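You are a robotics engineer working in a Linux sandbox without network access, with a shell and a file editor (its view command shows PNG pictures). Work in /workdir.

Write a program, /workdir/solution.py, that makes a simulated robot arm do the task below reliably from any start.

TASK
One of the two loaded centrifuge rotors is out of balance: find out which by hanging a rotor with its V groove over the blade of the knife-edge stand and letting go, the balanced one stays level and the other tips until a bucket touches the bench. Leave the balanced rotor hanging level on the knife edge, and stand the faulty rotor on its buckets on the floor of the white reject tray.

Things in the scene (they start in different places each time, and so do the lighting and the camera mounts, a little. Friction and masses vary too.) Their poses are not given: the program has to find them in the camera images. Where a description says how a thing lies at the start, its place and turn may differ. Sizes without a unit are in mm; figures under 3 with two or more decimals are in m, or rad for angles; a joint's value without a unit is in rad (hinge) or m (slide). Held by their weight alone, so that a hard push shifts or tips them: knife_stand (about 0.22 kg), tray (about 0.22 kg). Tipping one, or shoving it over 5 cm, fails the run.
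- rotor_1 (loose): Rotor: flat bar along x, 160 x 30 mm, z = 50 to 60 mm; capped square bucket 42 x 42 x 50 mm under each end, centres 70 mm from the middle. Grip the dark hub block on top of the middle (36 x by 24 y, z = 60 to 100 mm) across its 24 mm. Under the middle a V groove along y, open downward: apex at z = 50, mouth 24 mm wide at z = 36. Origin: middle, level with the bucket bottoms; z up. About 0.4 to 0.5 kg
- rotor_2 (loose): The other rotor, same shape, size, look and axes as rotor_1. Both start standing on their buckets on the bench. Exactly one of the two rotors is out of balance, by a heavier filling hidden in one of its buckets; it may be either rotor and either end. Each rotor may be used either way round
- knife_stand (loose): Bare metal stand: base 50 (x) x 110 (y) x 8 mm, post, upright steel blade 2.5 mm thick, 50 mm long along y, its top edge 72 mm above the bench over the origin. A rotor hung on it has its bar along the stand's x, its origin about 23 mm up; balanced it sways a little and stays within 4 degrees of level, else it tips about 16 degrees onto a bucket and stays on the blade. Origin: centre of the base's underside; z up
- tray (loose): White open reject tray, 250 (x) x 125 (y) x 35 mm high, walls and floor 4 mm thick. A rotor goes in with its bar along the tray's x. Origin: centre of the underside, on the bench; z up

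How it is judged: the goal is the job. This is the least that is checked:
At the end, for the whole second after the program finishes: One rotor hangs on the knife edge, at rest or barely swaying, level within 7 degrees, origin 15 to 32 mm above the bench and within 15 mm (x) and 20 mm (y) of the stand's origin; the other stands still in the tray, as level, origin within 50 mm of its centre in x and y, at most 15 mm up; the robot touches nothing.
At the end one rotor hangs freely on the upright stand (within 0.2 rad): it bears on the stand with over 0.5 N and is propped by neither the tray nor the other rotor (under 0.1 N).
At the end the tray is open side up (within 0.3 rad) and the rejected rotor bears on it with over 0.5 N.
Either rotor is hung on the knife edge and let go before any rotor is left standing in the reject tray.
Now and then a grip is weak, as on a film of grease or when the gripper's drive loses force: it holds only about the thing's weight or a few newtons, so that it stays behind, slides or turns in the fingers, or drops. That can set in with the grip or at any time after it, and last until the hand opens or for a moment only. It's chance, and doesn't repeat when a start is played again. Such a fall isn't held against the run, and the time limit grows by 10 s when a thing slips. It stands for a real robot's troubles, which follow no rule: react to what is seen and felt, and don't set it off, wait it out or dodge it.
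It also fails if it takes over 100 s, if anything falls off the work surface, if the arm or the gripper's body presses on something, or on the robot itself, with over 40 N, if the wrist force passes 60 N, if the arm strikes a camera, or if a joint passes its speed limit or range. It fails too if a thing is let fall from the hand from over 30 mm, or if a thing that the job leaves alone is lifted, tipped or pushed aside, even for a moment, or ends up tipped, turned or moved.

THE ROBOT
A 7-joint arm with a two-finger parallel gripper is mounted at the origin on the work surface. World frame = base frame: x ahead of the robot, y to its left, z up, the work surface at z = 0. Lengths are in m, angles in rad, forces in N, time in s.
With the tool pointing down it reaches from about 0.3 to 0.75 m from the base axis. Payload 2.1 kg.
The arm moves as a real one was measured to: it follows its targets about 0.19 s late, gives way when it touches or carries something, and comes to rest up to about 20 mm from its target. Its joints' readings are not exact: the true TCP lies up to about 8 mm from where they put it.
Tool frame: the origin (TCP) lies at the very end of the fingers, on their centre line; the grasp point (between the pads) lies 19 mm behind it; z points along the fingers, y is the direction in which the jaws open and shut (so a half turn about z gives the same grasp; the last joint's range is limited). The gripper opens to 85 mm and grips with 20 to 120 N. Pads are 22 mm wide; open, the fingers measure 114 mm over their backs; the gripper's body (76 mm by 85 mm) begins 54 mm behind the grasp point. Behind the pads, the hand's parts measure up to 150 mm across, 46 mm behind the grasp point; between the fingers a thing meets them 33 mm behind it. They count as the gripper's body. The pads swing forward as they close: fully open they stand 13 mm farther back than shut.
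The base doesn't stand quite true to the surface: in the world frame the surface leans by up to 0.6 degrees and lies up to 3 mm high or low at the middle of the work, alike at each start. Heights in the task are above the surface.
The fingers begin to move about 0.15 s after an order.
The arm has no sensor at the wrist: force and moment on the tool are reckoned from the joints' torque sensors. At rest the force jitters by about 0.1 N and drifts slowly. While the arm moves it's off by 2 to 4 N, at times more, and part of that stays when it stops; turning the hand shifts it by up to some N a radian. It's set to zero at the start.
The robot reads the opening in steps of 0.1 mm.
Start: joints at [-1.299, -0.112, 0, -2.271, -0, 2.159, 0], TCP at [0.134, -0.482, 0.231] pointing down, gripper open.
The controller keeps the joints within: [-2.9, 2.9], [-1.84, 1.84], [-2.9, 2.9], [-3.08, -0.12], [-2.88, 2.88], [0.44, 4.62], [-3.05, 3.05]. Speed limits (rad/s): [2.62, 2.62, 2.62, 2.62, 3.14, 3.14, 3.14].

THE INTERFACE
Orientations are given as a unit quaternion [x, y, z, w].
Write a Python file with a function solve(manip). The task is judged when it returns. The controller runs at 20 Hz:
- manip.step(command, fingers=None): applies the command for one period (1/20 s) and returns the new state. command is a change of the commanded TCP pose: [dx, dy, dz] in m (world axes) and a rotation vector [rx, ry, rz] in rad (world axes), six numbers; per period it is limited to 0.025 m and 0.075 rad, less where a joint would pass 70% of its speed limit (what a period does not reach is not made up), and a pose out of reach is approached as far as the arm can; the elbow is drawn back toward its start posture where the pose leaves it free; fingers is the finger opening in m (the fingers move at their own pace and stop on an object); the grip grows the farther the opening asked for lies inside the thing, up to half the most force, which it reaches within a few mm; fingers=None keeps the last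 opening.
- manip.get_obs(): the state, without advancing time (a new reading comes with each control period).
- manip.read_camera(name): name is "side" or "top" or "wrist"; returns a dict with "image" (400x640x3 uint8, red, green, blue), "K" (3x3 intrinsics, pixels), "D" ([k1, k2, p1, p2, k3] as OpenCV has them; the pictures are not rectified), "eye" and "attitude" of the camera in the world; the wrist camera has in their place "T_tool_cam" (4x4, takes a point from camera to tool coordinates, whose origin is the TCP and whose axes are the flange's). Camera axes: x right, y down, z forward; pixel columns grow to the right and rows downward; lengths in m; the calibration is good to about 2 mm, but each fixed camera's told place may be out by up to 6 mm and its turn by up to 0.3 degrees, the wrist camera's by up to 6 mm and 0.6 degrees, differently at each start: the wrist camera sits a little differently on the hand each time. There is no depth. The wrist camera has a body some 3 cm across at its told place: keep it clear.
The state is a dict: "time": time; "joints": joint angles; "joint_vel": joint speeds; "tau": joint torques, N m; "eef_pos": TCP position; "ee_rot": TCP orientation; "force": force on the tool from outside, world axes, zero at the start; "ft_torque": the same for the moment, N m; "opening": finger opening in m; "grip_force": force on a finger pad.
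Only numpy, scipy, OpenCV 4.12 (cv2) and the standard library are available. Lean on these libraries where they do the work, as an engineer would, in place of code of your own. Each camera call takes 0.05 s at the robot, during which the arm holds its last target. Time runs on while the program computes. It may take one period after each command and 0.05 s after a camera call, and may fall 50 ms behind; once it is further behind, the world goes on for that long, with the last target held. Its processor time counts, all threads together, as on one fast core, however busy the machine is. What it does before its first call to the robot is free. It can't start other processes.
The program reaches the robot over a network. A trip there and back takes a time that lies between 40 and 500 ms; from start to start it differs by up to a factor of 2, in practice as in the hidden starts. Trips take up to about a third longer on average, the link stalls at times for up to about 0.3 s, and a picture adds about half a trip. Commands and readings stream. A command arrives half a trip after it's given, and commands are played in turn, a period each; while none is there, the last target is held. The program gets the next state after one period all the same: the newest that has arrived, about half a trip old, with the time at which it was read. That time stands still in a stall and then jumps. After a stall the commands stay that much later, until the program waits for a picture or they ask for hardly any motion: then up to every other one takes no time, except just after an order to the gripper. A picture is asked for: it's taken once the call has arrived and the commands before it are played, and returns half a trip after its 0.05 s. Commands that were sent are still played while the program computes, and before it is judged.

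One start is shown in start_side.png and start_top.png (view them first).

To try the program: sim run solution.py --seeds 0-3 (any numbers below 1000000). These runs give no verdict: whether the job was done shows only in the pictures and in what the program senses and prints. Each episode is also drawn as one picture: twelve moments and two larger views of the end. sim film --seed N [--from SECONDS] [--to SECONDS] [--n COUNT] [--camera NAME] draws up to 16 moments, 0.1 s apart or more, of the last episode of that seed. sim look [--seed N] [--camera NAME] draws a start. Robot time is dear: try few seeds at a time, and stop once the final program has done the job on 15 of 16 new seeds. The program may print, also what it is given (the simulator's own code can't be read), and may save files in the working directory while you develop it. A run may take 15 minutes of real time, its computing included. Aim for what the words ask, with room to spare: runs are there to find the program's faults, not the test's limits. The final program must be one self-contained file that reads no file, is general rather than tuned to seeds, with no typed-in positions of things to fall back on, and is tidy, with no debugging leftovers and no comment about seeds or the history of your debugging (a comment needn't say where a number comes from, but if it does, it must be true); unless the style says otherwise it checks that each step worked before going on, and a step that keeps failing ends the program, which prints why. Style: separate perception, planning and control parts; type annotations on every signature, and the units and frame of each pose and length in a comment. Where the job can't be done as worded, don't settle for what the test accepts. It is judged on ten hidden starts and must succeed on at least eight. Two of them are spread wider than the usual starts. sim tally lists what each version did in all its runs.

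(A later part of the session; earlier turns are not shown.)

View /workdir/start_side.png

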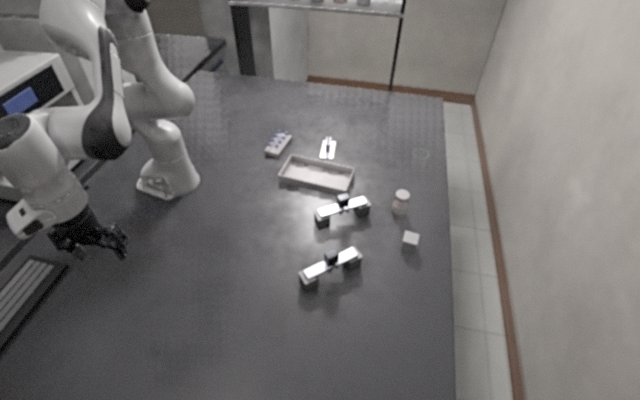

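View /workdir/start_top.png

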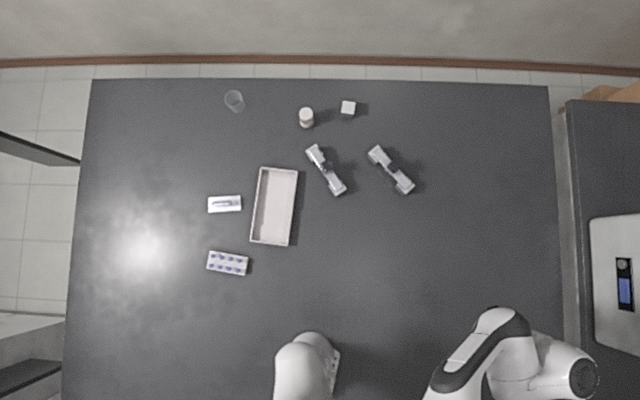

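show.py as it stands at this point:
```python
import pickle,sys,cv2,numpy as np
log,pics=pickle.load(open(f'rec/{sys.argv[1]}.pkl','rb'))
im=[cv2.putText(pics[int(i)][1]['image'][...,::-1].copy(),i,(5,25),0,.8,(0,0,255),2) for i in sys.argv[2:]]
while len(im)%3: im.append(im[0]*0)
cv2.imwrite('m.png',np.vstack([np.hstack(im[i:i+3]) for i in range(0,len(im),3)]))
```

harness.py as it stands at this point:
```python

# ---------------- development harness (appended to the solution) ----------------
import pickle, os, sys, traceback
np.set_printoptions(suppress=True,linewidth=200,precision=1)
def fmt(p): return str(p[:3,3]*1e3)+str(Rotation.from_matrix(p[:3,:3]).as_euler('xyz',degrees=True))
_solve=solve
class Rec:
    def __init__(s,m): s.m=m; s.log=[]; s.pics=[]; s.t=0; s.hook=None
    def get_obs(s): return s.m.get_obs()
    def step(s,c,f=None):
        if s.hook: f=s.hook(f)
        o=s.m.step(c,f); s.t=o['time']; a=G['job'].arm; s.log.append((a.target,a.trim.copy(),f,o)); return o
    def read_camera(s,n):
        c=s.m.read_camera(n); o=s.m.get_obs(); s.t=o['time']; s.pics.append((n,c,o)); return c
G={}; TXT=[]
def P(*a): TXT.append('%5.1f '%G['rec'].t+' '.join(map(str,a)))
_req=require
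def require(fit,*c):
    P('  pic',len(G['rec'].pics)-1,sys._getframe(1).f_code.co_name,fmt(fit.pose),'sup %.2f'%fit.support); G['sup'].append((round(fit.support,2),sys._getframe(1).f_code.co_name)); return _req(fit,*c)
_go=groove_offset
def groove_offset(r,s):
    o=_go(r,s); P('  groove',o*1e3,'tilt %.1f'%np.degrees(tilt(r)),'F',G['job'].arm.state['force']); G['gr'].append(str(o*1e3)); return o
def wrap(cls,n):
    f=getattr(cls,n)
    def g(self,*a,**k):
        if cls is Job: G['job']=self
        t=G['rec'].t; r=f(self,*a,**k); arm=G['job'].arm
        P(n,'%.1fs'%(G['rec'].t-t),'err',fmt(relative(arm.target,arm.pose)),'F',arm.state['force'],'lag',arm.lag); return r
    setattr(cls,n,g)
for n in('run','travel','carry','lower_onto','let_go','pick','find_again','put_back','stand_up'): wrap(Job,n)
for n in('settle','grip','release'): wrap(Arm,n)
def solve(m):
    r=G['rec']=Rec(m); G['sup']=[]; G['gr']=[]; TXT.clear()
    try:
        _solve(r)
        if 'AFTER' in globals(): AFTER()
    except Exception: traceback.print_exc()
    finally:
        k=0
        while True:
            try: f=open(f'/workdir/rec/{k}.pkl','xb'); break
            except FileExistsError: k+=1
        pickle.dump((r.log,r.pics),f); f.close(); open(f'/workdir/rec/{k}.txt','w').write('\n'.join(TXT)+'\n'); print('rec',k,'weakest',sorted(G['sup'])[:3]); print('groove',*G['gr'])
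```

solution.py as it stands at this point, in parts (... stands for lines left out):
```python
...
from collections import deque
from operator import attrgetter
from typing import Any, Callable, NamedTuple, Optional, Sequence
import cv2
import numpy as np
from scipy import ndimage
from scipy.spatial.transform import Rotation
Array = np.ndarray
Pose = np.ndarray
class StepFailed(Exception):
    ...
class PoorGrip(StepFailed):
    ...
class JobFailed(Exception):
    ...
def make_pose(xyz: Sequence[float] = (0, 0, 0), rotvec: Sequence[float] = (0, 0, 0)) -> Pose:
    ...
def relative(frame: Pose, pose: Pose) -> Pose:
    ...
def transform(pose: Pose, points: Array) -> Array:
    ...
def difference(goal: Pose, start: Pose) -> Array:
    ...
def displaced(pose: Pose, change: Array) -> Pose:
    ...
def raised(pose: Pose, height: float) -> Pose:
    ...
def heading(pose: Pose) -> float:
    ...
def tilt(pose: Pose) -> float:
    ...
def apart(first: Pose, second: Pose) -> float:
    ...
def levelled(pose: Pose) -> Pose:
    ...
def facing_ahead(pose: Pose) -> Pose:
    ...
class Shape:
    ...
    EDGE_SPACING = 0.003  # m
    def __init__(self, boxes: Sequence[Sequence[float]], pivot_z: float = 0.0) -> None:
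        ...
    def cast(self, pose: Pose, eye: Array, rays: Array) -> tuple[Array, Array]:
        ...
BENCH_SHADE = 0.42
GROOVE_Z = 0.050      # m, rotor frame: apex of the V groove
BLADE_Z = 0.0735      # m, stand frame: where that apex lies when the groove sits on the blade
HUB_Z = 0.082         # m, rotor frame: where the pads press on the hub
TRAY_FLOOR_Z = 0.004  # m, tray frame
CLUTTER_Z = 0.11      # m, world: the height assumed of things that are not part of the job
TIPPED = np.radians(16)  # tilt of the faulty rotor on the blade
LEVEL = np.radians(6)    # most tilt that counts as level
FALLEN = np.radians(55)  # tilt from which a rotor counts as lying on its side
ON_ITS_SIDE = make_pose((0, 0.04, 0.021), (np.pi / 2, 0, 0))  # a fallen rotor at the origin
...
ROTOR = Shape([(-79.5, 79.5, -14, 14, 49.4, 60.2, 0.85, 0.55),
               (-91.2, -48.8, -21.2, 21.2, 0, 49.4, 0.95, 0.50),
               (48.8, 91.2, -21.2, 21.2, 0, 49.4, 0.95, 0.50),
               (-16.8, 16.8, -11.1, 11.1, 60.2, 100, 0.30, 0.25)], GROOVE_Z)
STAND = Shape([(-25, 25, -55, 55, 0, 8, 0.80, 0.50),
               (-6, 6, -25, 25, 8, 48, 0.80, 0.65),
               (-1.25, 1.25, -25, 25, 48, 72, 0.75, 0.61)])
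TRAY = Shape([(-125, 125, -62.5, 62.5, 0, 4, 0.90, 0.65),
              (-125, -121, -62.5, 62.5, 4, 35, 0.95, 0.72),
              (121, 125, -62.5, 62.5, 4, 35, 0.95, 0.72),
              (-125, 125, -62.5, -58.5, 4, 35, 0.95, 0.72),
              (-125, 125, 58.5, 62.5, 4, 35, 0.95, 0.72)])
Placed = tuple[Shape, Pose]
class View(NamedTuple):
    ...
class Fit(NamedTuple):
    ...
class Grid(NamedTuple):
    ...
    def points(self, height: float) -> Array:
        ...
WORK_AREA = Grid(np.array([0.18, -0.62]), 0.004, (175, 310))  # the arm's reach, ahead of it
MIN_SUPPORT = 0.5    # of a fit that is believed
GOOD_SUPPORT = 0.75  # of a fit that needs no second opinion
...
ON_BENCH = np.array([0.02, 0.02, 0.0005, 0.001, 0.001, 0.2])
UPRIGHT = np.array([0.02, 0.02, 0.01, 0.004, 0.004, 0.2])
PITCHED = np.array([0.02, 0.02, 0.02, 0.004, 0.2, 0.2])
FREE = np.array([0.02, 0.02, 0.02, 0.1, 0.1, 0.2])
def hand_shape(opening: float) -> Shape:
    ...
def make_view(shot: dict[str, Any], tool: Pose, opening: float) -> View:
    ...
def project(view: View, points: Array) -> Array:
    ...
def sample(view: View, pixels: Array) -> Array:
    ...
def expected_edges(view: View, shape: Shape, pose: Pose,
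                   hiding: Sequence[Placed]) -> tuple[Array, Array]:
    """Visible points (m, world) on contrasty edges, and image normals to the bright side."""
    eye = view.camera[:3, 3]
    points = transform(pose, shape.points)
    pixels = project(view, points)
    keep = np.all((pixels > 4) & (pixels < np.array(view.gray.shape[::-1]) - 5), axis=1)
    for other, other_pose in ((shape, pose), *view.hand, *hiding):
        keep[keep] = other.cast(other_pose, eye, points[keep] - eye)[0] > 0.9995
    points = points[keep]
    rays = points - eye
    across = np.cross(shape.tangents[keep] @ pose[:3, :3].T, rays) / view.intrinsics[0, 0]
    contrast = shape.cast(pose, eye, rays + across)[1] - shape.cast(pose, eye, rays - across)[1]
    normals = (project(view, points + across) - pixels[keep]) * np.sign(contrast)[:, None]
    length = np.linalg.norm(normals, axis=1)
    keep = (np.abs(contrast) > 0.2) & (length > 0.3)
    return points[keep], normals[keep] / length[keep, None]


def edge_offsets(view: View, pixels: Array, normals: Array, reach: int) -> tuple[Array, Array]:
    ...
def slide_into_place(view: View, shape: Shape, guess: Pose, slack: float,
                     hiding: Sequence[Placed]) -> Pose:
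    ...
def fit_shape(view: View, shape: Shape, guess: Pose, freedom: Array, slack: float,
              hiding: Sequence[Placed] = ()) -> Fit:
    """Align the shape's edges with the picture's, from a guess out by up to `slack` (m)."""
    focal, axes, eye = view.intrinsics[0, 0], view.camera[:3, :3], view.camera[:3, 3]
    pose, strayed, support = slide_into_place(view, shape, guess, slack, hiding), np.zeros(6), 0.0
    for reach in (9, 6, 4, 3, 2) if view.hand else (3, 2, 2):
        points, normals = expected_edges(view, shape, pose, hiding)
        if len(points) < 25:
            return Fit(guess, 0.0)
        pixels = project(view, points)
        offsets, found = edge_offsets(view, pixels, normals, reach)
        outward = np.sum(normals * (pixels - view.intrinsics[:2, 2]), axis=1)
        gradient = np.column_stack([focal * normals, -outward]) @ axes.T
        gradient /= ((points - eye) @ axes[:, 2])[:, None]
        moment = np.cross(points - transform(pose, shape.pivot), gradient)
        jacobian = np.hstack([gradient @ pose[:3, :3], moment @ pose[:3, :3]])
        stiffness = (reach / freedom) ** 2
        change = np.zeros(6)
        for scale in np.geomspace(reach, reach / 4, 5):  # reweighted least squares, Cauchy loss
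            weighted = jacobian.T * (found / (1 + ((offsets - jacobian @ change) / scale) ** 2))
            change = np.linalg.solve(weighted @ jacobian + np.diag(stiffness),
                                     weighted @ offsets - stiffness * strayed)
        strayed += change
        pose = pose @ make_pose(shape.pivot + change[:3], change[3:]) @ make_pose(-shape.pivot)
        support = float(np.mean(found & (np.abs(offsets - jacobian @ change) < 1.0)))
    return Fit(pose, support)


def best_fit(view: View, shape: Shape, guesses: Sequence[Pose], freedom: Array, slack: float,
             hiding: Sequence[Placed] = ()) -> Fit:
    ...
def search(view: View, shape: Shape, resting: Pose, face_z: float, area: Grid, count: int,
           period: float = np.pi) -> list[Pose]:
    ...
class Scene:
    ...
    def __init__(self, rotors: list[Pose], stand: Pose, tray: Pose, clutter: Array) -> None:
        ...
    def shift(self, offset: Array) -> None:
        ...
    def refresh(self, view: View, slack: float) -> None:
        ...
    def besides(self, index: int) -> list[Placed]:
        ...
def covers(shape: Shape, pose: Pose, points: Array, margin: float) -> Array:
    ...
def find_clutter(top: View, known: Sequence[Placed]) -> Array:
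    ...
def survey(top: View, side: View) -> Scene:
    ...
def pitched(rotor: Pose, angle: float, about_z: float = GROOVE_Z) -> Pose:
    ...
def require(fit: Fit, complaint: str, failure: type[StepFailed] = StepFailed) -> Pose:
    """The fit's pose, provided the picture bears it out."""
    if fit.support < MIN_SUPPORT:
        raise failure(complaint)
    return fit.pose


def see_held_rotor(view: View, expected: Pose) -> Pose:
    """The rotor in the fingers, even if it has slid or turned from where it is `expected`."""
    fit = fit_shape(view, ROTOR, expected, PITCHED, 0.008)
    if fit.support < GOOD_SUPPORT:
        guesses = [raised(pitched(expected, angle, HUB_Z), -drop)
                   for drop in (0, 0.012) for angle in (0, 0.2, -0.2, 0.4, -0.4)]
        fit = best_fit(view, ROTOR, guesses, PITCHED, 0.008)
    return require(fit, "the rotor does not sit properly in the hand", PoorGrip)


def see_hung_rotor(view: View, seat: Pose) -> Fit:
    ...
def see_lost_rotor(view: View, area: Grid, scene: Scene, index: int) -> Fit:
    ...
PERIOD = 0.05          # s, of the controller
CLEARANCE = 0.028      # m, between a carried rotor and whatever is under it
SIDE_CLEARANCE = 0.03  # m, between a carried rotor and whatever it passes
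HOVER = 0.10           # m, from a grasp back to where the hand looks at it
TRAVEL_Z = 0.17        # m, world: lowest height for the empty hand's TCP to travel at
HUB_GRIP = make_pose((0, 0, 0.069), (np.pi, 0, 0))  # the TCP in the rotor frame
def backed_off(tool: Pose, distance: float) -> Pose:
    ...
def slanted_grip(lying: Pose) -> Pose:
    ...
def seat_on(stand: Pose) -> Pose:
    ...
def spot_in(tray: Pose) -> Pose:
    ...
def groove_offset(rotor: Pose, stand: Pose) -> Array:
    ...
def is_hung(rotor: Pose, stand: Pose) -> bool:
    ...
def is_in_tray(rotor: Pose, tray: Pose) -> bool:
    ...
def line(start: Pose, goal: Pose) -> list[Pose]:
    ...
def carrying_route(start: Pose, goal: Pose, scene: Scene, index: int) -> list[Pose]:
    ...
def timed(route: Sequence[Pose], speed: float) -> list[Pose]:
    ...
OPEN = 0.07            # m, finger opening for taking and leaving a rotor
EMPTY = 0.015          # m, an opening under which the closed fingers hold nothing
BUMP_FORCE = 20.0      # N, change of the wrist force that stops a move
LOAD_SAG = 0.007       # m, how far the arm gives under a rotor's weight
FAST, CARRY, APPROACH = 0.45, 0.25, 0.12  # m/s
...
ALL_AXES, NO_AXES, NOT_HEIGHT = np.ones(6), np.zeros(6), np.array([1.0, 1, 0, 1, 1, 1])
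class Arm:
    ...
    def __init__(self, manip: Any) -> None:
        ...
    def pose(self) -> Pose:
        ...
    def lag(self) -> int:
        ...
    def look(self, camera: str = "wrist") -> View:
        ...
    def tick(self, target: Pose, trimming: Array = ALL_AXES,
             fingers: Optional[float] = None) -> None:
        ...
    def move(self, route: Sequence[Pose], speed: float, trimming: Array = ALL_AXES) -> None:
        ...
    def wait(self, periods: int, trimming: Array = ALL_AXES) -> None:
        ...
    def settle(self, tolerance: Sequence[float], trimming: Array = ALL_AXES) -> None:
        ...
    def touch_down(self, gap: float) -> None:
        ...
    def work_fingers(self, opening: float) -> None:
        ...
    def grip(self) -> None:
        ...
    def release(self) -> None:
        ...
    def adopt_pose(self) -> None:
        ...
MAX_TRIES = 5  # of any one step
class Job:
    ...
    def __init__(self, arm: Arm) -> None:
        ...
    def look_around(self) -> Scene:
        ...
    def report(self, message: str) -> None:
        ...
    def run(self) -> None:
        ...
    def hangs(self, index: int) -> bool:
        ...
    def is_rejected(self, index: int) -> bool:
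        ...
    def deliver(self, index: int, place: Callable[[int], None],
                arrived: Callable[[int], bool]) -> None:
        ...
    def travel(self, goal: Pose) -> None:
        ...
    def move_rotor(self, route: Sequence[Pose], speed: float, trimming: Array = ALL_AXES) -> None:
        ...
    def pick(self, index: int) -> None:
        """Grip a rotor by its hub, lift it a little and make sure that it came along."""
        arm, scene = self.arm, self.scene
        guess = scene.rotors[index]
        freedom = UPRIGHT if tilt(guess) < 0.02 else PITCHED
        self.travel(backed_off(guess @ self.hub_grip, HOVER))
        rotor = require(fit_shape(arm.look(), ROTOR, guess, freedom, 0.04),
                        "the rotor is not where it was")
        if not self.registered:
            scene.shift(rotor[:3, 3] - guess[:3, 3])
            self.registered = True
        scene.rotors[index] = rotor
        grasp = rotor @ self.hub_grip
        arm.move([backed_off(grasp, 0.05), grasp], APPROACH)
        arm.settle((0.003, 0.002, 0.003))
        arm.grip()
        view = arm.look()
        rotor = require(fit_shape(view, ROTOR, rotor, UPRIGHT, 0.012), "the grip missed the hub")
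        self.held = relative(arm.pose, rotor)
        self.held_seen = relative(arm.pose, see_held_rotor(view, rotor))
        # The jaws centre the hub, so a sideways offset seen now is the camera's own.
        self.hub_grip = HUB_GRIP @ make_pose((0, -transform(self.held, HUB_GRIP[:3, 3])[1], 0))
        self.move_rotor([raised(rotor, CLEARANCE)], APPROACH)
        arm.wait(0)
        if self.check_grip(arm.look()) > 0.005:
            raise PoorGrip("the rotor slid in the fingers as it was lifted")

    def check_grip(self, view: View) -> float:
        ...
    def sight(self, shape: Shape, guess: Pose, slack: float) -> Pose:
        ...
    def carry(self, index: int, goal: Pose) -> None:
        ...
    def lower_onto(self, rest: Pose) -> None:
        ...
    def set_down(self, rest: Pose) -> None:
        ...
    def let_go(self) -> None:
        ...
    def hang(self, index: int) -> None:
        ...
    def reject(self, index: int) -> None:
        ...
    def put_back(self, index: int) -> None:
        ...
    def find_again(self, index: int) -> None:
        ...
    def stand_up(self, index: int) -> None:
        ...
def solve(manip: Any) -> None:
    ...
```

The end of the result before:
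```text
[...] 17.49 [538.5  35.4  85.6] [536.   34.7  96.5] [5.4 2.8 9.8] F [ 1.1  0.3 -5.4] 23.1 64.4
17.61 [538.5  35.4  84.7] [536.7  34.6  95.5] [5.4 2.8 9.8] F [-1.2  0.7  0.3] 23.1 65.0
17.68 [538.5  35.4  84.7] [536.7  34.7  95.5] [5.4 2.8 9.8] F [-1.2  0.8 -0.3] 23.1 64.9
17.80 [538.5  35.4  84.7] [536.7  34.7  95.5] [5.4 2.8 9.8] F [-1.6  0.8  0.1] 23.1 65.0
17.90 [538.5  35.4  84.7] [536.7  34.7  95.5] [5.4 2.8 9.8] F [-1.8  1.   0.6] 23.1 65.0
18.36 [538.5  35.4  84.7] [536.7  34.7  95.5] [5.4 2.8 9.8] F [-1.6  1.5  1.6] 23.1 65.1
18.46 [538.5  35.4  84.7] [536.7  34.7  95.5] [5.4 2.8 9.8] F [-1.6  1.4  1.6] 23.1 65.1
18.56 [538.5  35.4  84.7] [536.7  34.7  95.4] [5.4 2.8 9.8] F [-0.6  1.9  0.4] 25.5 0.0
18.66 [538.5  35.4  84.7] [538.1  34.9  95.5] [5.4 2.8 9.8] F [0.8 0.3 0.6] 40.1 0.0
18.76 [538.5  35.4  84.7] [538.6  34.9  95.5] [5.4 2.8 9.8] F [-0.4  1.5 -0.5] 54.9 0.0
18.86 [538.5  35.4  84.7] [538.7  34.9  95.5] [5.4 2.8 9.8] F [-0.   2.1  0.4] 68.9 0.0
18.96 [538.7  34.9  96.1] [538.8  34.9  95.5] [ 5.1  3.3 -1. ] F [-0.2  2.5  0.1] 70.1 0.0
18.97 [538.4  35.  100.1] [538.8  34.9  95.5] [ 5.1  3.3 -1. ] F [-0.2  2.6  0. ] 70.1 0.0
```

```bash
cd /workdir; python3 show.py 2 7 12 13; cp m.png a.png; python3 show.py 3 16 17 11; cp m.png b.png; python3 show.py 1 24 6 22; python3 -c "
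import cv2,numpy as np
cv2.imwrite('m.png',np.vstack([cv2.imread(f) for f in('a.png','b.png','m.png')]))"
```

View /workdir/m.png

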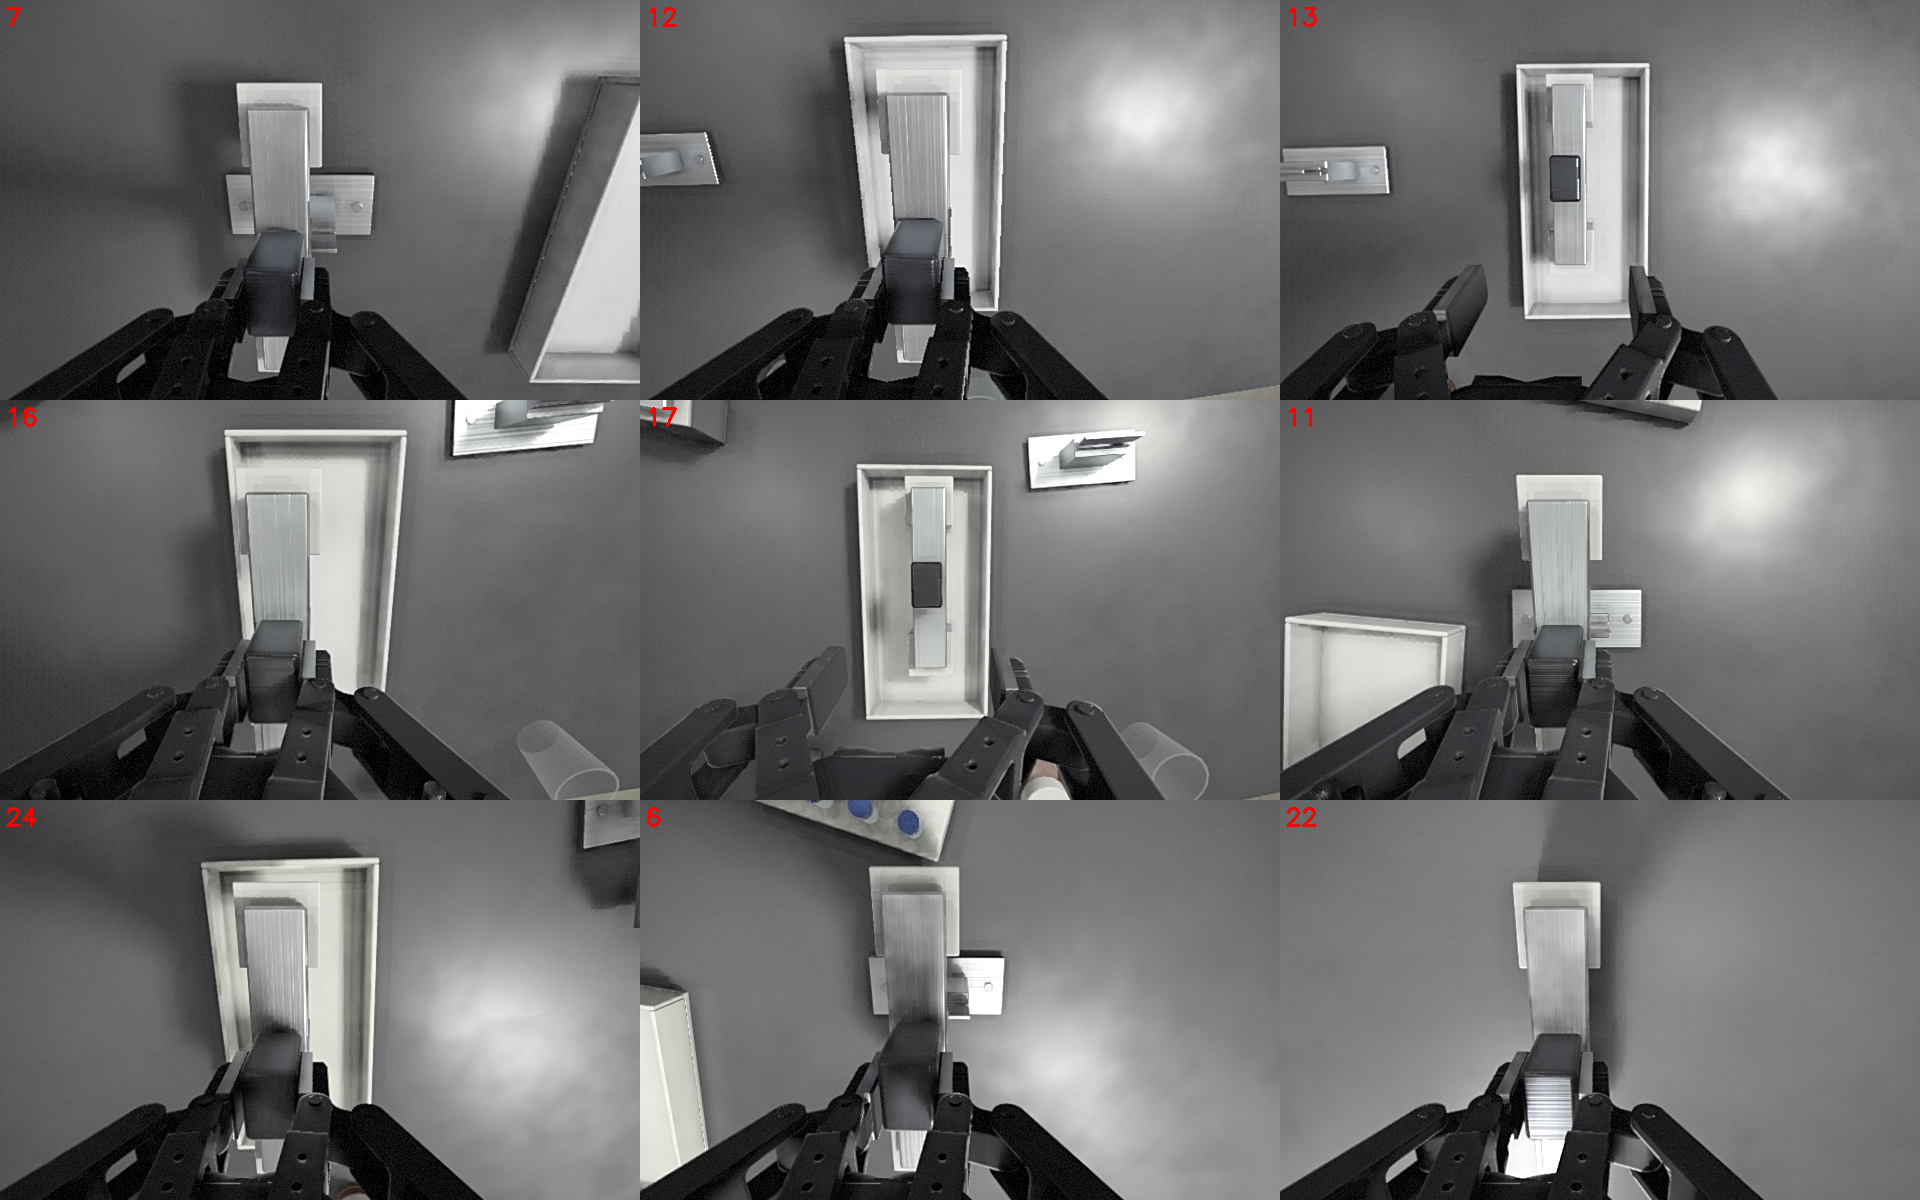

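```bash
cd /workdir; head -12 rec/2.txt; cat > ed.py <<'E'
s=open('/workdir/solution.py').read()
def rep(a,b):
    global s
    assert s.count(a)>=1,a
    s=s.replace(a,b)
def between(a,b,new):
    global s
    i=s.index(a);j=s.index(b,i);s=s[:i]+new+s[j:]
def save(): open('/workdir/solution.py','w').write(s)
E
python3 - <<'E'
from ed import *
rep('''    contrast = shape.cast(pose, eye, rays + across)[1] - shape.cast(pose, eye, rays - across)[1]
''','''    either_side = np.vstack([rays + across, rays - across])
    hits = np.array([other.cast(at, eye, either_side) for other, at in ((shape, pose), *others)])
    shades = hits[hits[:, 0].argmin(0), 1, np.arange(len(either_side))]
    contrast = shades[:len(rays)] - shades[len(rays):]
''')
rep("hiding","others")
rep('''and image normals to the bright side."""''','''and image normals to the bright side.

    `others` are the things that may hide the shape or form its background.
    """''')
save()
E
cat > t4.py <<'E'
from solution import *
import solution as S,pickle,re,sys
np.set_printoptions(suppress=True,linewidth=200,precision=1)
def tool(o): return make_pose(o['eef_pos'],Rotation.from_quat(o['ee_rot']).as_rotvec())
def fmt(p): return str(p[:3,3]*1e3)+str(Rotation.from_matrix(p[:3,:3]).as_euler('xyz',degrees=True))
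def parse(k):
    out=[]
    for l in open(f'rec/{k}.txt'):
        m=re.search(r'pic (\d+) (\w+) \[(.*)\]\[(.*)\] sup (\S+)',l)
        if m: out.append((int(m[1]),m[2],make_pose(np.array(m[3].split(),float)/1e3,Rotation.from_euler('xyz',np.array(m[4].split(),float),degrees=True).as_rotvec()),float(m[5])))
    return out
def crop(v,sh,pose,oth,z=3):
    im=cv2.resize(cv2.cvtColor(v.gray.astype(np.uint8),8),None,fx=z,fy=z,interpolation=2)
    pts,n=expected_edges(v,sh,pose,oth);px=project(v,pts);o,f=edge_offsets(v,px,n,2)
    for q,g in zip(px,f&(abs(o)<1)): cv2.circle(im,tuple(np.rint(q*z+1).astype(int)),2,(0,200,0) if g else (0,0,255),-1)
    return im[150:950,630:1030]
if __name__=='__main__':
  sh=Shape([(-79.5,79.5,-14.2,14.2,49.4,60.2,0.72,0.5),(-91.2,-48.8,-21.2,21.2,0,49.4,.95,.5),(48.8,91.2,-21.2,21.2,0,49.4,.95,.5),(-16.8,16.8,-11.1,11.1,60.2,100,.3,.25)],.05)
  TRAY.top_shade[:]=.95
  out=[]
  for k in range(5):
    log,pics=pickle.load(open(f'rec/{k}.pkl','rb'));E=parse(k)
    si=[e[2] for e in E if e[1]=='sight'];st=si[1];tr=[p for p in si if apart(p,st)>.08][-1];oth=[(STAND,st),(TRAY,tr)]
    print('rec',k);done=set()
    for i,nm,p,sup in E:
        if nm not in('pick','see_held_rotor','hang','reject') or i in done or (k==2 and i>13): continue
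        done.add(i);n,c,o=pics[i];T=tool(o);v=make_view(c,T,o['opening'])
        if o['opening']>.04:
            f=fit_shape(v,sh,spot_in(tr) if nm=='reject' else p,PITCHED,.025,oth);hov=f.pose;held=None;print(' ',i,nm,fmt(f.pose),'%.2f (%.2f)'%(f.support,sup))
        else:
            g=p if held is None else T@held
            f=fit_shape(v,sh,g,UPRIGHT,.008 if held is None else 0,oth);f2=fit_shape(v,sh,f.pose,PITCHED,0,oth)
            print('     ',i,'held',relative(T,f.pose)[:3,3]*1e3,'%.2f (%.2f)'%(f.support,sup),'free pitch %.1f'%np.degrees(relative(f.pose,f2.pose)[0,2]),*(('vs hover',(f.pose-hov)[:3,3]*1e3) if held is None else ()))
            if held is None: held=relative(T,f.pose)
        if (k,i) in((2,3),(2,7),(2,12),(2,13),(1,6),(1,24),(3,11),(3,17),(0,3),(0,14)): out.append(crop(v,sh,f.pose,oth))
  cv2.imwrite('m.png',np.vstack([np.hstack(out[:5]),np.hstack(out[5:])]))
E
python3 t4.py
```

View /workdir/m.png

```text
  4.3 travel 3.9s err [-0.8 -8.4  1.5][-0.4  0.2  1.1] F [0.7 2.9 0.3] lag 7
  4.6   pic 2 pick [ 418.5 -251.9    0.4][-0.   0.  22.3] sup 0.90
  7.7 settle 1.7s err [-0.4  0.4  2.6][-0.3 -0.1  0.2] F [-1.   1.2 -1.8] lag 7
  8.4 grip 0.7s err [-1.1 -0.2 -1.6][-0.7 -0.   0.2] F [1.4 0.9 0.1] lag 7
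  8.7   pic 3 pick [ 420.6 -250.6   -1.1][-0.   0.  22.2] sup 0.92
  8.7   pic 3 see_held_rotor [ 421.3 -250.2   -0.2][-0.1 -0.9 22.3] sup 0.92
  9.9   pic 4 see_held_rotor [ 421.2 -251.8   28.9][-0.8 -1.1 22.3] sup 0.90
  9.9 pick 9.5s err [-0.9  0.5 -1.2][-0.7  0.1 -0. ] F [-1.4  2.2 -6.4] lag 7
 12.3 carry 2.4s err [-6.4 -6.6  0.6][ 0.2  0.1 -0.1] F [ 1.   1.  -4.6] lag 7
 12.6   pic 5 see_held_rotor [532.5  37.7  95.2][ 0.1  3.2 -9.9] sup 0.84
 12.6   pic 5 sight [543.9  34.3   0.1][-0.   0.  -9.2] sup 0.99
 14.9 settle 1.7s err [0.9 0.2 3.8][-0.1  0.3  0. ] F [-0.6  1.4 -4.8] lag 7
rec 0
  2 pick [591.  -92.8   4.1][-0.   0.2 15.6] 0.85 (0.93)
      3 held [ 0.5  5.6 71. ] 0.66 (0.79) free pitch -2.6 vs hover [ 2.2 -2.8 -3.4]
      4 held [ 0.5  5.4 71.2] 0.67 (0.79) free pitch -2.5
      5 held [ 0.5  5.7 71.4] 0.67 (0.77) free pitch -2.6
      6 held [ 0.5  6.1 71.2] 0.59 (0.80) free pitch -2.9
      7 held [ 0.5  6.1 71.1] 0.66 (0.77) free pitch -2.7
      8 held [ 0.5  6.3 71. ] 0.71 (0.79) free pitch -2.7
  9 hang [463.9 289.3  30.3][  0.  -16.5  10.8] 0.82 (0.99)
  10 pick [465.9 291.3  32.2][ -0.2 -17.2  10.9] 0.84 (0.97)
      11 held [-4.2  5.  69.4] 0.67 (0.77) free pitch -1.4 vs hover [-1.9  1.  -1.5]
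      12 held [-4.2  5.3 69.2] 0.73 (0.81) free pitch -1.5
      13 held [-4.6  4.5 67.7] 0.72 (0.72) free pitch 0.2
  14 reject [597.1 138.2   9.6][-0.  -0.  -1.2] 0.58 (0.75)
  15 pick [ 559.7 -256.9    1.6][-0.1 -0.1 -2.4] 0.82 (0.96)
      16 held [-4.   4.7 66.5] 0.68 (0.73) free pitch -1.3 vs hover [-1.8 -0.7  0.1]
      17 held [-4.   4.7 66.7] 0.66 (0.75) free pitch -1.3
      18 held [-4.   4.7 66.6] 0.76 (0.76) free pitch -1.3
      19 held [-4.   4.9 66.5] 0.73 (0.78) free pitch -1.5
      20 held [-4.   4.7 66.5] 0.74 (0.79) free pitch -1.5
      21 held [-4.   4.7 66.3] 0.76 (0.79) free pitch -1.0
  22 hang [451.5 289.4  28.8][-0.  -0.7 10. ] 0.73 (0.82)
rec 1
  2 pick [ 397.3 -267.7    3.9][ -0.2  -0.8 -89.5] 0.85 (0.89)
      3 held [-4.   1.6 67.3] 0.68 (0.87) free pitch -1.7 vs hover [-0.1  2.8 -1.5]
      4 held [-3.9  1.4 67.5] 0.64 (0.81) free pitch -1.8
      5 held [-3.1  1.4 68.7] 0.52 (0.80) free pitch 1.2
      6 held [-3.6  1.3 67.1] 0.60 (0.81) free pitch 2.4
      7 held [-3.8  0.7 67.4] 0.62 (0.79) free pitch 0.7
  8 hang [424.  342.2  30.2][-0.2 -2.2  2.4] 0.75 (0.95)
  21 pick [ 545.8 -420.6    6.4][-0.2  0.3 77.2] 0.74 (0.99)
      22 held [ 2.9 -0.9 68.1] 0.61 (0.86) free pitch -3.5 vs hover [ 0.6  1.5 -2.4]
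      23 held [ 2.8 -0.9 67.9] 0.63 (0.87) free pitch -3.5
      24 held [-1.3 -0.6 62.1] 0.58 (0.49) free pitch -1.8
  26 pick [ 543.8 -417.9    3.2][-0.7  0.7 76.5] 0.66 (0.91)
      27 held [ 2.7 -1.  72.2] 0.65 (0.80) free pitch -4.5 vs hover [ 1.4  1.9 -0.2]
      28 held [ 2.9 -0.9 72.4] 0.64 (0.88) free pitch -4.5
      29 held [-1.8 -2.2 69.1] 0.38 (0.52) free pitch 0.1
  30 reject [551.6  44.8  15.4][-0.   0.7 -8.2] 0.48 (0.70)
rec 2
  2 pick [ 417.5 -252.2    1.4][-0.   0.6 22.1] 0.72 (0.90)
      3 held [ 3.7 -1.1 71.9] 0.63 (0.92) free pitch 1.5 vs hover [ 3.1  1.6 -2.4]
      4 held [ 3.7 -1.1 72.2] 0.60 (0.90) free pitch 1.4
      5 held [ 3.4 -0.9 73.7] 0.61 (0.84) free pitch -3.2
      6 held [ 3.5 -1.2 73. ] 0.57 (0.77) free pitch -7.1
      7 held [ 2.1  3.1 73.8] 0.35 (0.75) free pitch -8.8
  8 hang [553.5  29.9  26.3][ -0.  -15.9  -9. ] 0.70 (0.92)
  9 pick [554.9  31.9  28.5][ -0.3 -16.3  -8.8] 0.67 (0.90)
      10 held [-3.8 -1.  72.8] 0.57 (0.77) free pitch -4.3 vs hover [ 1.  -0.2 -2.6]
      11 held [-3.7 -0.7 72.7] 0.48 (0.76) free pitch 2.8
      12 held [-4.   0.1 74.5] 0.60 (0.52) free pitch 1.2
  13 reject [596.8 278.2   4.7][ -0.   -1.  -10.6] 0.54 (0.35)
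rec 3
  2 pick [ 592.6 -194.3   -0.6][-0.   0.8 64.4] 0.75 (0.92)
      3 held [ 6.8 -0.7 70.3] 0.69 (0.84) free pitch 0.8 vs hover [ 2.6  7.  -1.6]
      4 held [ 6.8 -0.5 70.2] 0.68 (0.88) free pitch 0.8
      5 held [ 6.5 -0.7 70.1] 0.69 (0.86) free pitch 2.9
      6 held [ 6.4 -0.3 70. ] 0.69 (0.85) free pitch 2.6
      7 held [ 6.4 -0.2 70. ] 0.70 (0.86) free pitch 2.7
  8 hang [498.2 228.   26.2][-0.1 15.3 -4.8] 0.78 (0.80)
  9 pick [498.2 227.3  27.7][-0.2 15.4 -4.9] 0.76 (0.84)
      10 held [-0.5  1.1 72.7] 0.59 (0.83) free pitch -2.9 vs hover [-1.  -0.6 -1.7]
      11 held [-0.4 -0.5 72.8] 0.70 (0.81) free pitch -2.7
  13 pick [497.5 224.6  29. ][-0.8 15.6 -4.9] 0.77 (0.86)
      14 held [-3.9 -0.1 72. ] 0.72 (0.88) free pitch -1.9 vs hover [-0.6  2.  -3.3]
      15 held [-3.7  0.1 72.2] 0.64 (0.85) free pitch -1.9
      16 held [-4.3 -0.1 70.3] 0.73 (0.58) free pitch 7.4
  17 reject [600.1  54.5   6.1][-0.  -0.9 -9.2] 0.64 (0.25)
  19 pick [ 384.7 -205.5   -1.6][-0.   0.5 71.6] 0.78 (0.98)
      20 held [ 0.9  0.2 71.2] 0.61 (0.89) free pitch -3.0 vs hover [ 1.5  1.5 -0.5]
      21 held [ 0.9  0.2 71.3] 0.60 (0.86) free pitch -3.1
      22 held [ 0.8 -0.5 71. ] 0.70 (0.86) free pitch -1.7
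      23 held [ 0.8 -0.4 71. ] 0.78 (0.82) free pitch -1.6
      24 held [ 0.7 -0.4 70.9] 0.79 (0.77) free pitch -1.3
  25 hang [513.8 228.4  23.2][-0.  -2.6 -4.4] 0.83 (0.95)
rec 4
  2 pick [ 486.  -104.3   -2. ][-0.   0.1 42.9] 0.85 (0.90)
      3 held [ 0.8  1.2 70.9] 0.63 (0.89) free pitch -3.1 vs hover [ 1.7  0.5 -2.1]
      4 held [ 0.8  1.4 71.1] 0.56 (0.87) free pitch -3.2
      5 held [ 2.1  1.2 72.2] 0.64 (0.81) free pitch -0.0
      6 held [ 1.9  1.4 71.9] 0.58 (0.81) free pitch -0.4
      7 held [ 1.1  1.3 70.9] 0.68 (0.85) free pitch -0.5
  8 hang [560.  129.8  22.6][-0.3 15.2 -9.1] 0.80 (0.81)
  9 pick [560.  128.7  24.1][-0.4 15.3 -9.3] 0.73 (0.82)
      10 held [-1.3  1.9 72.9] 0.52 (0.78) free pitch 0.8 vs hover [-0.8  1.  -3.1]
      11 held [-2.2  1.8 74.9] 0.58 (0.79) free pitch 0.6
  13 pick [560.5 126.9  26.8][-1.1 15.6 -8.6] 0.65 (0.81)
      14 held [ 1.1  1.3 76.1] 0.52 (0.80) free pitch -0.6 vs hover [-1.2  0.6 -6.4]
      15 held [ 1.1  1.4 76.3] 0.46 (0.84) free pitch 2.6
      16 held [ 2.  -0.4 77.9] 0.46 (0.73) free pitch -3.1
  17 reject [473.  331.9   5.3][-0.3 -2.1 -1. ] 0.29 (0.58)
  18 pick [ 559.  -262.4   -2.9][-0.   0.  44.7] 0.78 (0.97)
      19 held [ 0.3  0.9 69.1] 0.56 (0.74) free pitch -2.0 vs hover [ 1.6 -0.8 -1.1]
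      20 held [ 0.   1.3 72.6] 0.67 (0.77) free pitch -1.9
      21 held [ 0.1  1.5 72.5] 0.66 (0.81) free pitch 6.3
      22 held [ 0.1  1.4 72.5] 0.68 (0.80) free pitch 6.3
      23 held [ 0.1  1.4 72.6] 0.69 (0.76) free pitch 6.3
      24 held [ 0.   1.4 72.4] 0.70 (0.76) free pitch 5.8
  25 hang [577.6 132.7  21.1][-0.2  1.4 -8.7] 0.75 (0.88)
```

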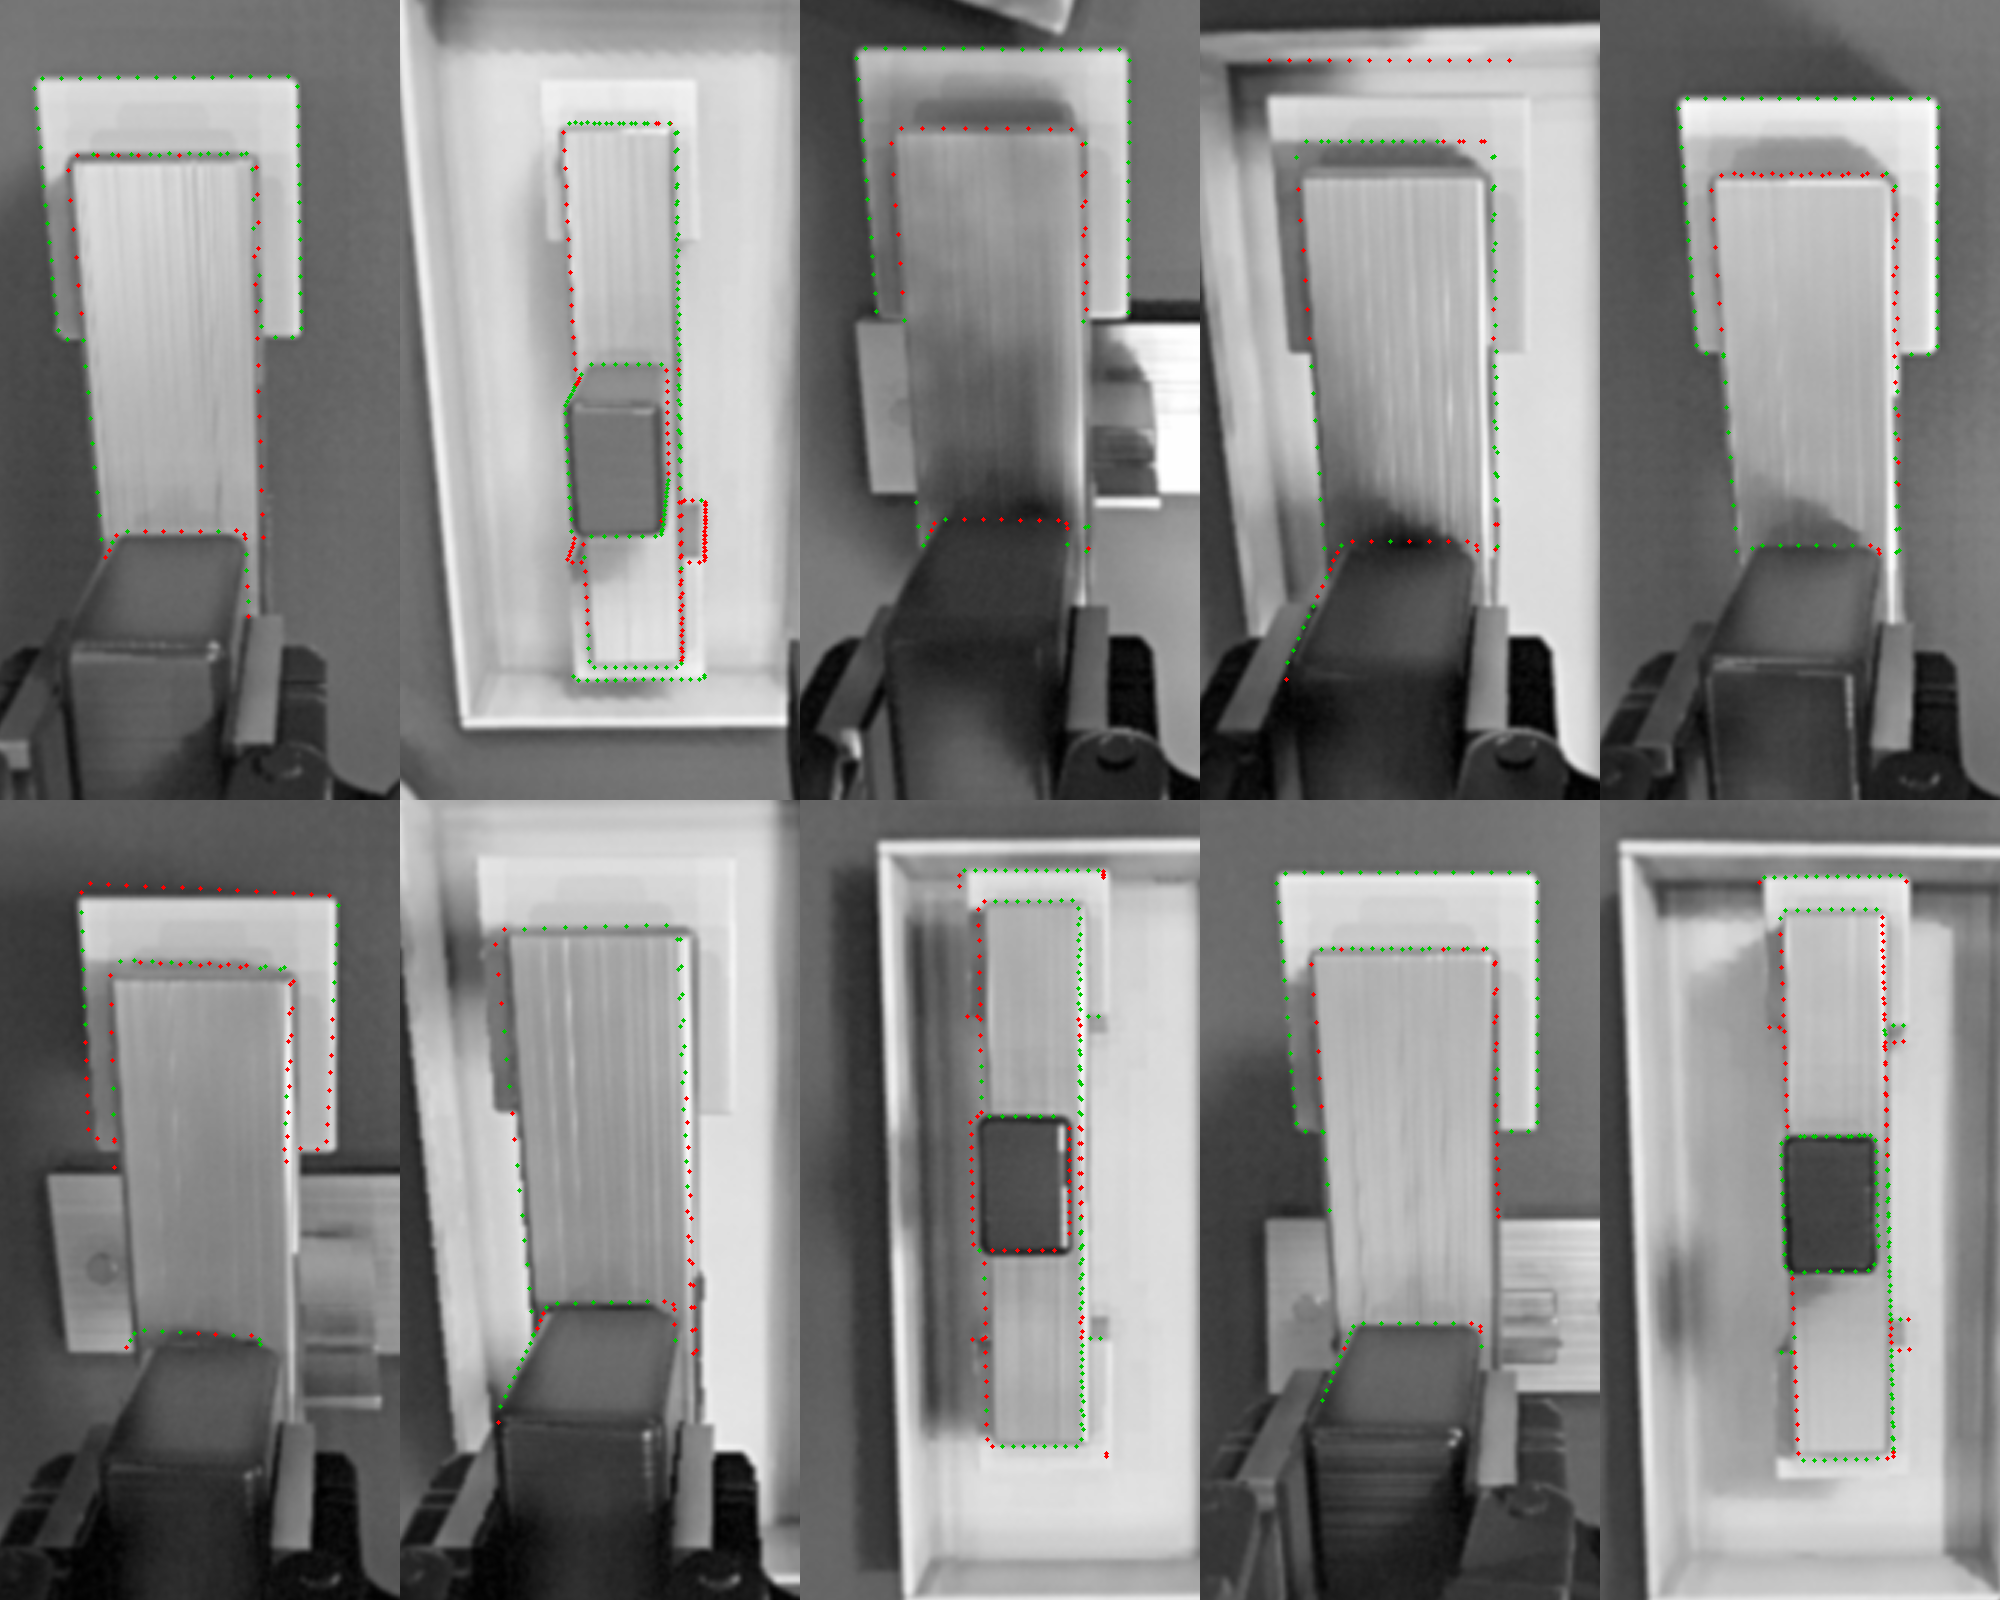

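```bash
cd /workdir; python3 - <<'E'
from ed import *
rep("for reach in (9, 6, 4, 3, 2) if view.hand else (3, 2, 2):","for reach in (8, 5, 3, 3, 2) if view.hand and slack else (3, 2, 2):")
rep("< 1.0)))","< tolerance)))")
rep("    for reach in (8","    tolerance = 1.5 if view.hand else 1.0  # pixels; close up, rounded edges are less definite\n    for reach in (8")
save()
E
cat > t5.py <<'E'
from t4 import *
D=[]
for k in range(5):
    log,pics=pickle.load(open(f'rec/{k}.pkl','rb'));E=parse(k)
    si=[e[2] for e in E if e[1]=='sight'];st=si[1];tr=[p for p in si if apart(p,st)>.08][-1];done=set()
    for i,nm,p,sup in E:
        if nm not in('pick','see_held_rotor','hang','reject') or i in done or (k==2 and i>13): continue
        done.add(i);n,c,o=pics[i];T=tool(o);v=make_view(c,T,o['opening'])
        t=fit_shape(v,TRAY,tr,UPRIGHT,.02).pose if nm=='reject' else tr
        D.append((k,i,nm,p,T,v,o['opening'],st,t))
def ev(bt,bs,ht,bw=14,hx=16.8,hy=11.1):
    sh=Shape([(-79.5,79.5,-bw,bw,49.4,60.2,bt,bs),(-91.2,-48.8,-21.2,21.2,0,49.4,.95,.5),(48.8,91.2,-21.2,21.2,0,49.4,.95,.5),(-hx,hx,-hy,hy,60.2,100,ht,ht-.05)],.05)
    S=[];TS=[];HS=[];DZ=[];DH=[];PI=[];FP=[]
    for k,i,nm,p,T,v,op,st,tr in D:
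        oth=[(STAND,st),(TRAY,tr)]
        if op>.04:
            f=fit_shape(v,sh,spot_in(tr) if nm=='reject' else p,UPRIGHT if nm=='reject' else PITCHED,.03,oth);hov=f.pose;held=None
            if nm=='reject': TS.append('%.2f/%.0f'%(f.support,(f.pose-spot_in(tr))[2,3]*1e3))
            else: S.append(f.support);t=np.degrees(tilt(f.pose));FP+=[t] if t<8 and nm=='pick' else []
        elif apart(p,tr)>.05:
            f=fit_shape(v,sh,hov if held is None else T@held,UPRIGHT,.012 if held is None else 0,oth);f2=fit_shape(v,sh,f.pose,PITCHED,.004,oth)
            HS.append(f.support);PI.append(np.degrees(relative(f.pose,f2.pose)[0,2]))
            if held is None: held=relative(T,f.pose);DZ.append((f.pose-hov)[2,3]*1e3)
            else: DH.append(np.linalg.norm((relative(T,f.pose)-held)[:3,3])*1e3)
    print((bt,bs,ht,bw,hx,hy),'hover sup min %.2f pitch %.1f| held sup min %.2f dz %.1f+-%.1f drift mean %.1f max %.1f pitch %.1f+-%.1f'%(min(S),max(FP),min(HS),np.mean(DZ),np.std(DZ),np.mean(DH),max(DH),np.mean(PI),np.std(PI)),*TS)
for bt,bs in((.85,.55),(.85,.66),(.8,.76),(.7,.55)):
  for ht in(.3,.2):
    for g in((14,16.8,11.1),(14.4,17.4,11.5)): ev(bt,bs,ht,*g)
E
python3 t5.py
```

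```text
(0.85, 0.55, 0.3, 14, 16.8, 11.1) hover sup min 0.90 pitch 0.9| held sup min 0.84 dz -1.8+-1.2 drift mean 0.8 max 3.4 pitch 0.3+-1.8 0.89/-2 0.74/1 0.80/-1 0.93/0 0.94/-0
(0.85, 0.55, 0.3, 14.4, 17.4, 11.5) hover sup min 0.87 pitch 1.1| held sup min 0.69 dz -0.6+-1.3 drift mean 0.9 max 3.5 pitch -0.7+-2.4 0.83/-2 0.76/-1 0.89/-3 0.95/-1 0.89/-3
(0.85, 0.55, 0.2, 14, 16.8, 11.1) hover sup min 0.87 pitch 0.9| held sup min 0.84 dz -1.9+-1.3 drift mean 0.8 max 3.8 pitch 0.3+-1.6 0.91/-1 0.74/1 0.80/-1 0.93/0 0.94/-0
(0.85, 0.55, 0.2, 14.4, 17.4, 11.5) hover sup min 0.83 pitch 1.2| held sup min 0.75 dz -0.5+-1.3 drift mean 0.9 max 3.7 pitch 1.1+-2.3 0.81/-2 0.76/-0 0.89/-3 0.95/-1 0.90/-4
(0.85, 0.66, 0.3, 14, 16.8, 11.1) hover sup min 0.90 pitch 0.9| held sup min 0.84 dz -1.8+-1.2 drift mean 0.8 max 3.4 pitch -0.3+-1.3 0.89/-2 0.74/1 0.80/-1 0.93/0 0.94/-0
(0.85, 0.66, 0.3, 14.4, 17.4, 11.5) hover sup min 0.88 pitch 1.1| held sup min 0.80 dz -0.6+-1.3 drift mean 1.0 max 3.5 pitch -1.0+-1.9 0.83/-2 0.76/-1 0.89/-3 0.95/-1 0.89/-3
(0.85, 0.66, 0.2, 14, 16.8, 11.1) hover sup min 0.85 pitch 0.9| held sup min 0.84 dz -1.8+-1.3 drift mean 0.9 max 3.7 pitch -0.3+-1.2 0.91/-1 0.74/1 0.80/-1 0.93/0 0.94/-0
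(0.85, 0.66, 0.2, 14.4, 17.4, 11.5) hover sup min 0.82 pitch 1.2| held sup min 0.75 dz -0.5+-1.3 drift mean 0.9 max 3.7 pitch -0.0+-1.9 0.81/-2 0.76/-0 0.89/-3 0.95/-1 0.90/-4
(0.8, 0.76, 0.3, 14, 16.8, 11.1) hover sup min 0.87 pitch 0.9| held sup min 0.84 dz -1.8+-1.2 drift mean 0.8 max 3.4 pitch -0.3+-1.3 0.89/-2 0.74/1 0.77/-1 0.93/0 0.94/-0
(0.8, 0.76, 0.3, 14.4, 17.4, 11.5) hover sup min 0.84 pitch 1.1| held sup min 0.74 dz -0.6+-1.3 drift mean 0.9 max 3.5 pitch -1.1+-1.8 0.83/-2 0.76/-1 0.90/-3 0.95/-1 0.89/-3
(0.8, 0.76, 0.2, 14, 16.8, 11.1) hover sup min 0.80 pitch 0.9| held sup min 0.84 dz -1.8+-1.2 drift mean 0.8 max 3.7 pitch -0.5+-1.3 0.91/-1 0.74/1 0.77/-1 0.93/0 0.94/-0
(0.8, 0.76, 0.2, 14.4, 17.4, 11.5) hover sup min 0.78 pitch 1.2| held sup min 0.74 dz -0.5+-1.3 drift mean 0.8 max 3.7 pitch 0.0+-1.7 0.81/-2 0.76/-0 0.90/-3 0.95/-1 0.90/-4
(0.7, 0.55, 0.3, 14, 16.8, 11.1) hover sup min 0.67 pitch 1.0| held sup min 0.53 dz -2.1+-1.4 drift mean 0.8 max 3.5 pitch -1.8+-3.1 0.77/3 0.62/6 0.66/-1 0.77/2 0.45/1
(0.7, 0.55, 0.3, 14.4, 17.4, 11.5) hover sup min 0.73 pitch 1.2| held sup min 0.57 dz -0.8+-1.5 drift mean 1.3 max 4.4 pitch -2.3+-2.4 0.73/2 0.47/-2 0.66/-1 0.81/1 0.45/2
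(0.7, 0.55, 0.2, 14, 16.8, 11.1) hover sup min 0.69 pitch 0.9| held sup min 0.54 dz -2.2+-1.4 drift mean 0.8 max 3.7 pitch -1.5+-1.9 0.77/3 0.62/6 0.66/-1 0.77/2 0.43/1
(0.7, 0.55, 0.2, 14.4, 17.4, 11.5) hover sup min 0.73 pitch 1.2| held sup min 0.57 dz -0.7+-1.5 drift mean 0.9 max 3.6 pitch -1.4+-2.5 0.73/2 0.46/-1 0.66/-1 0.81/1 0.43/2
```

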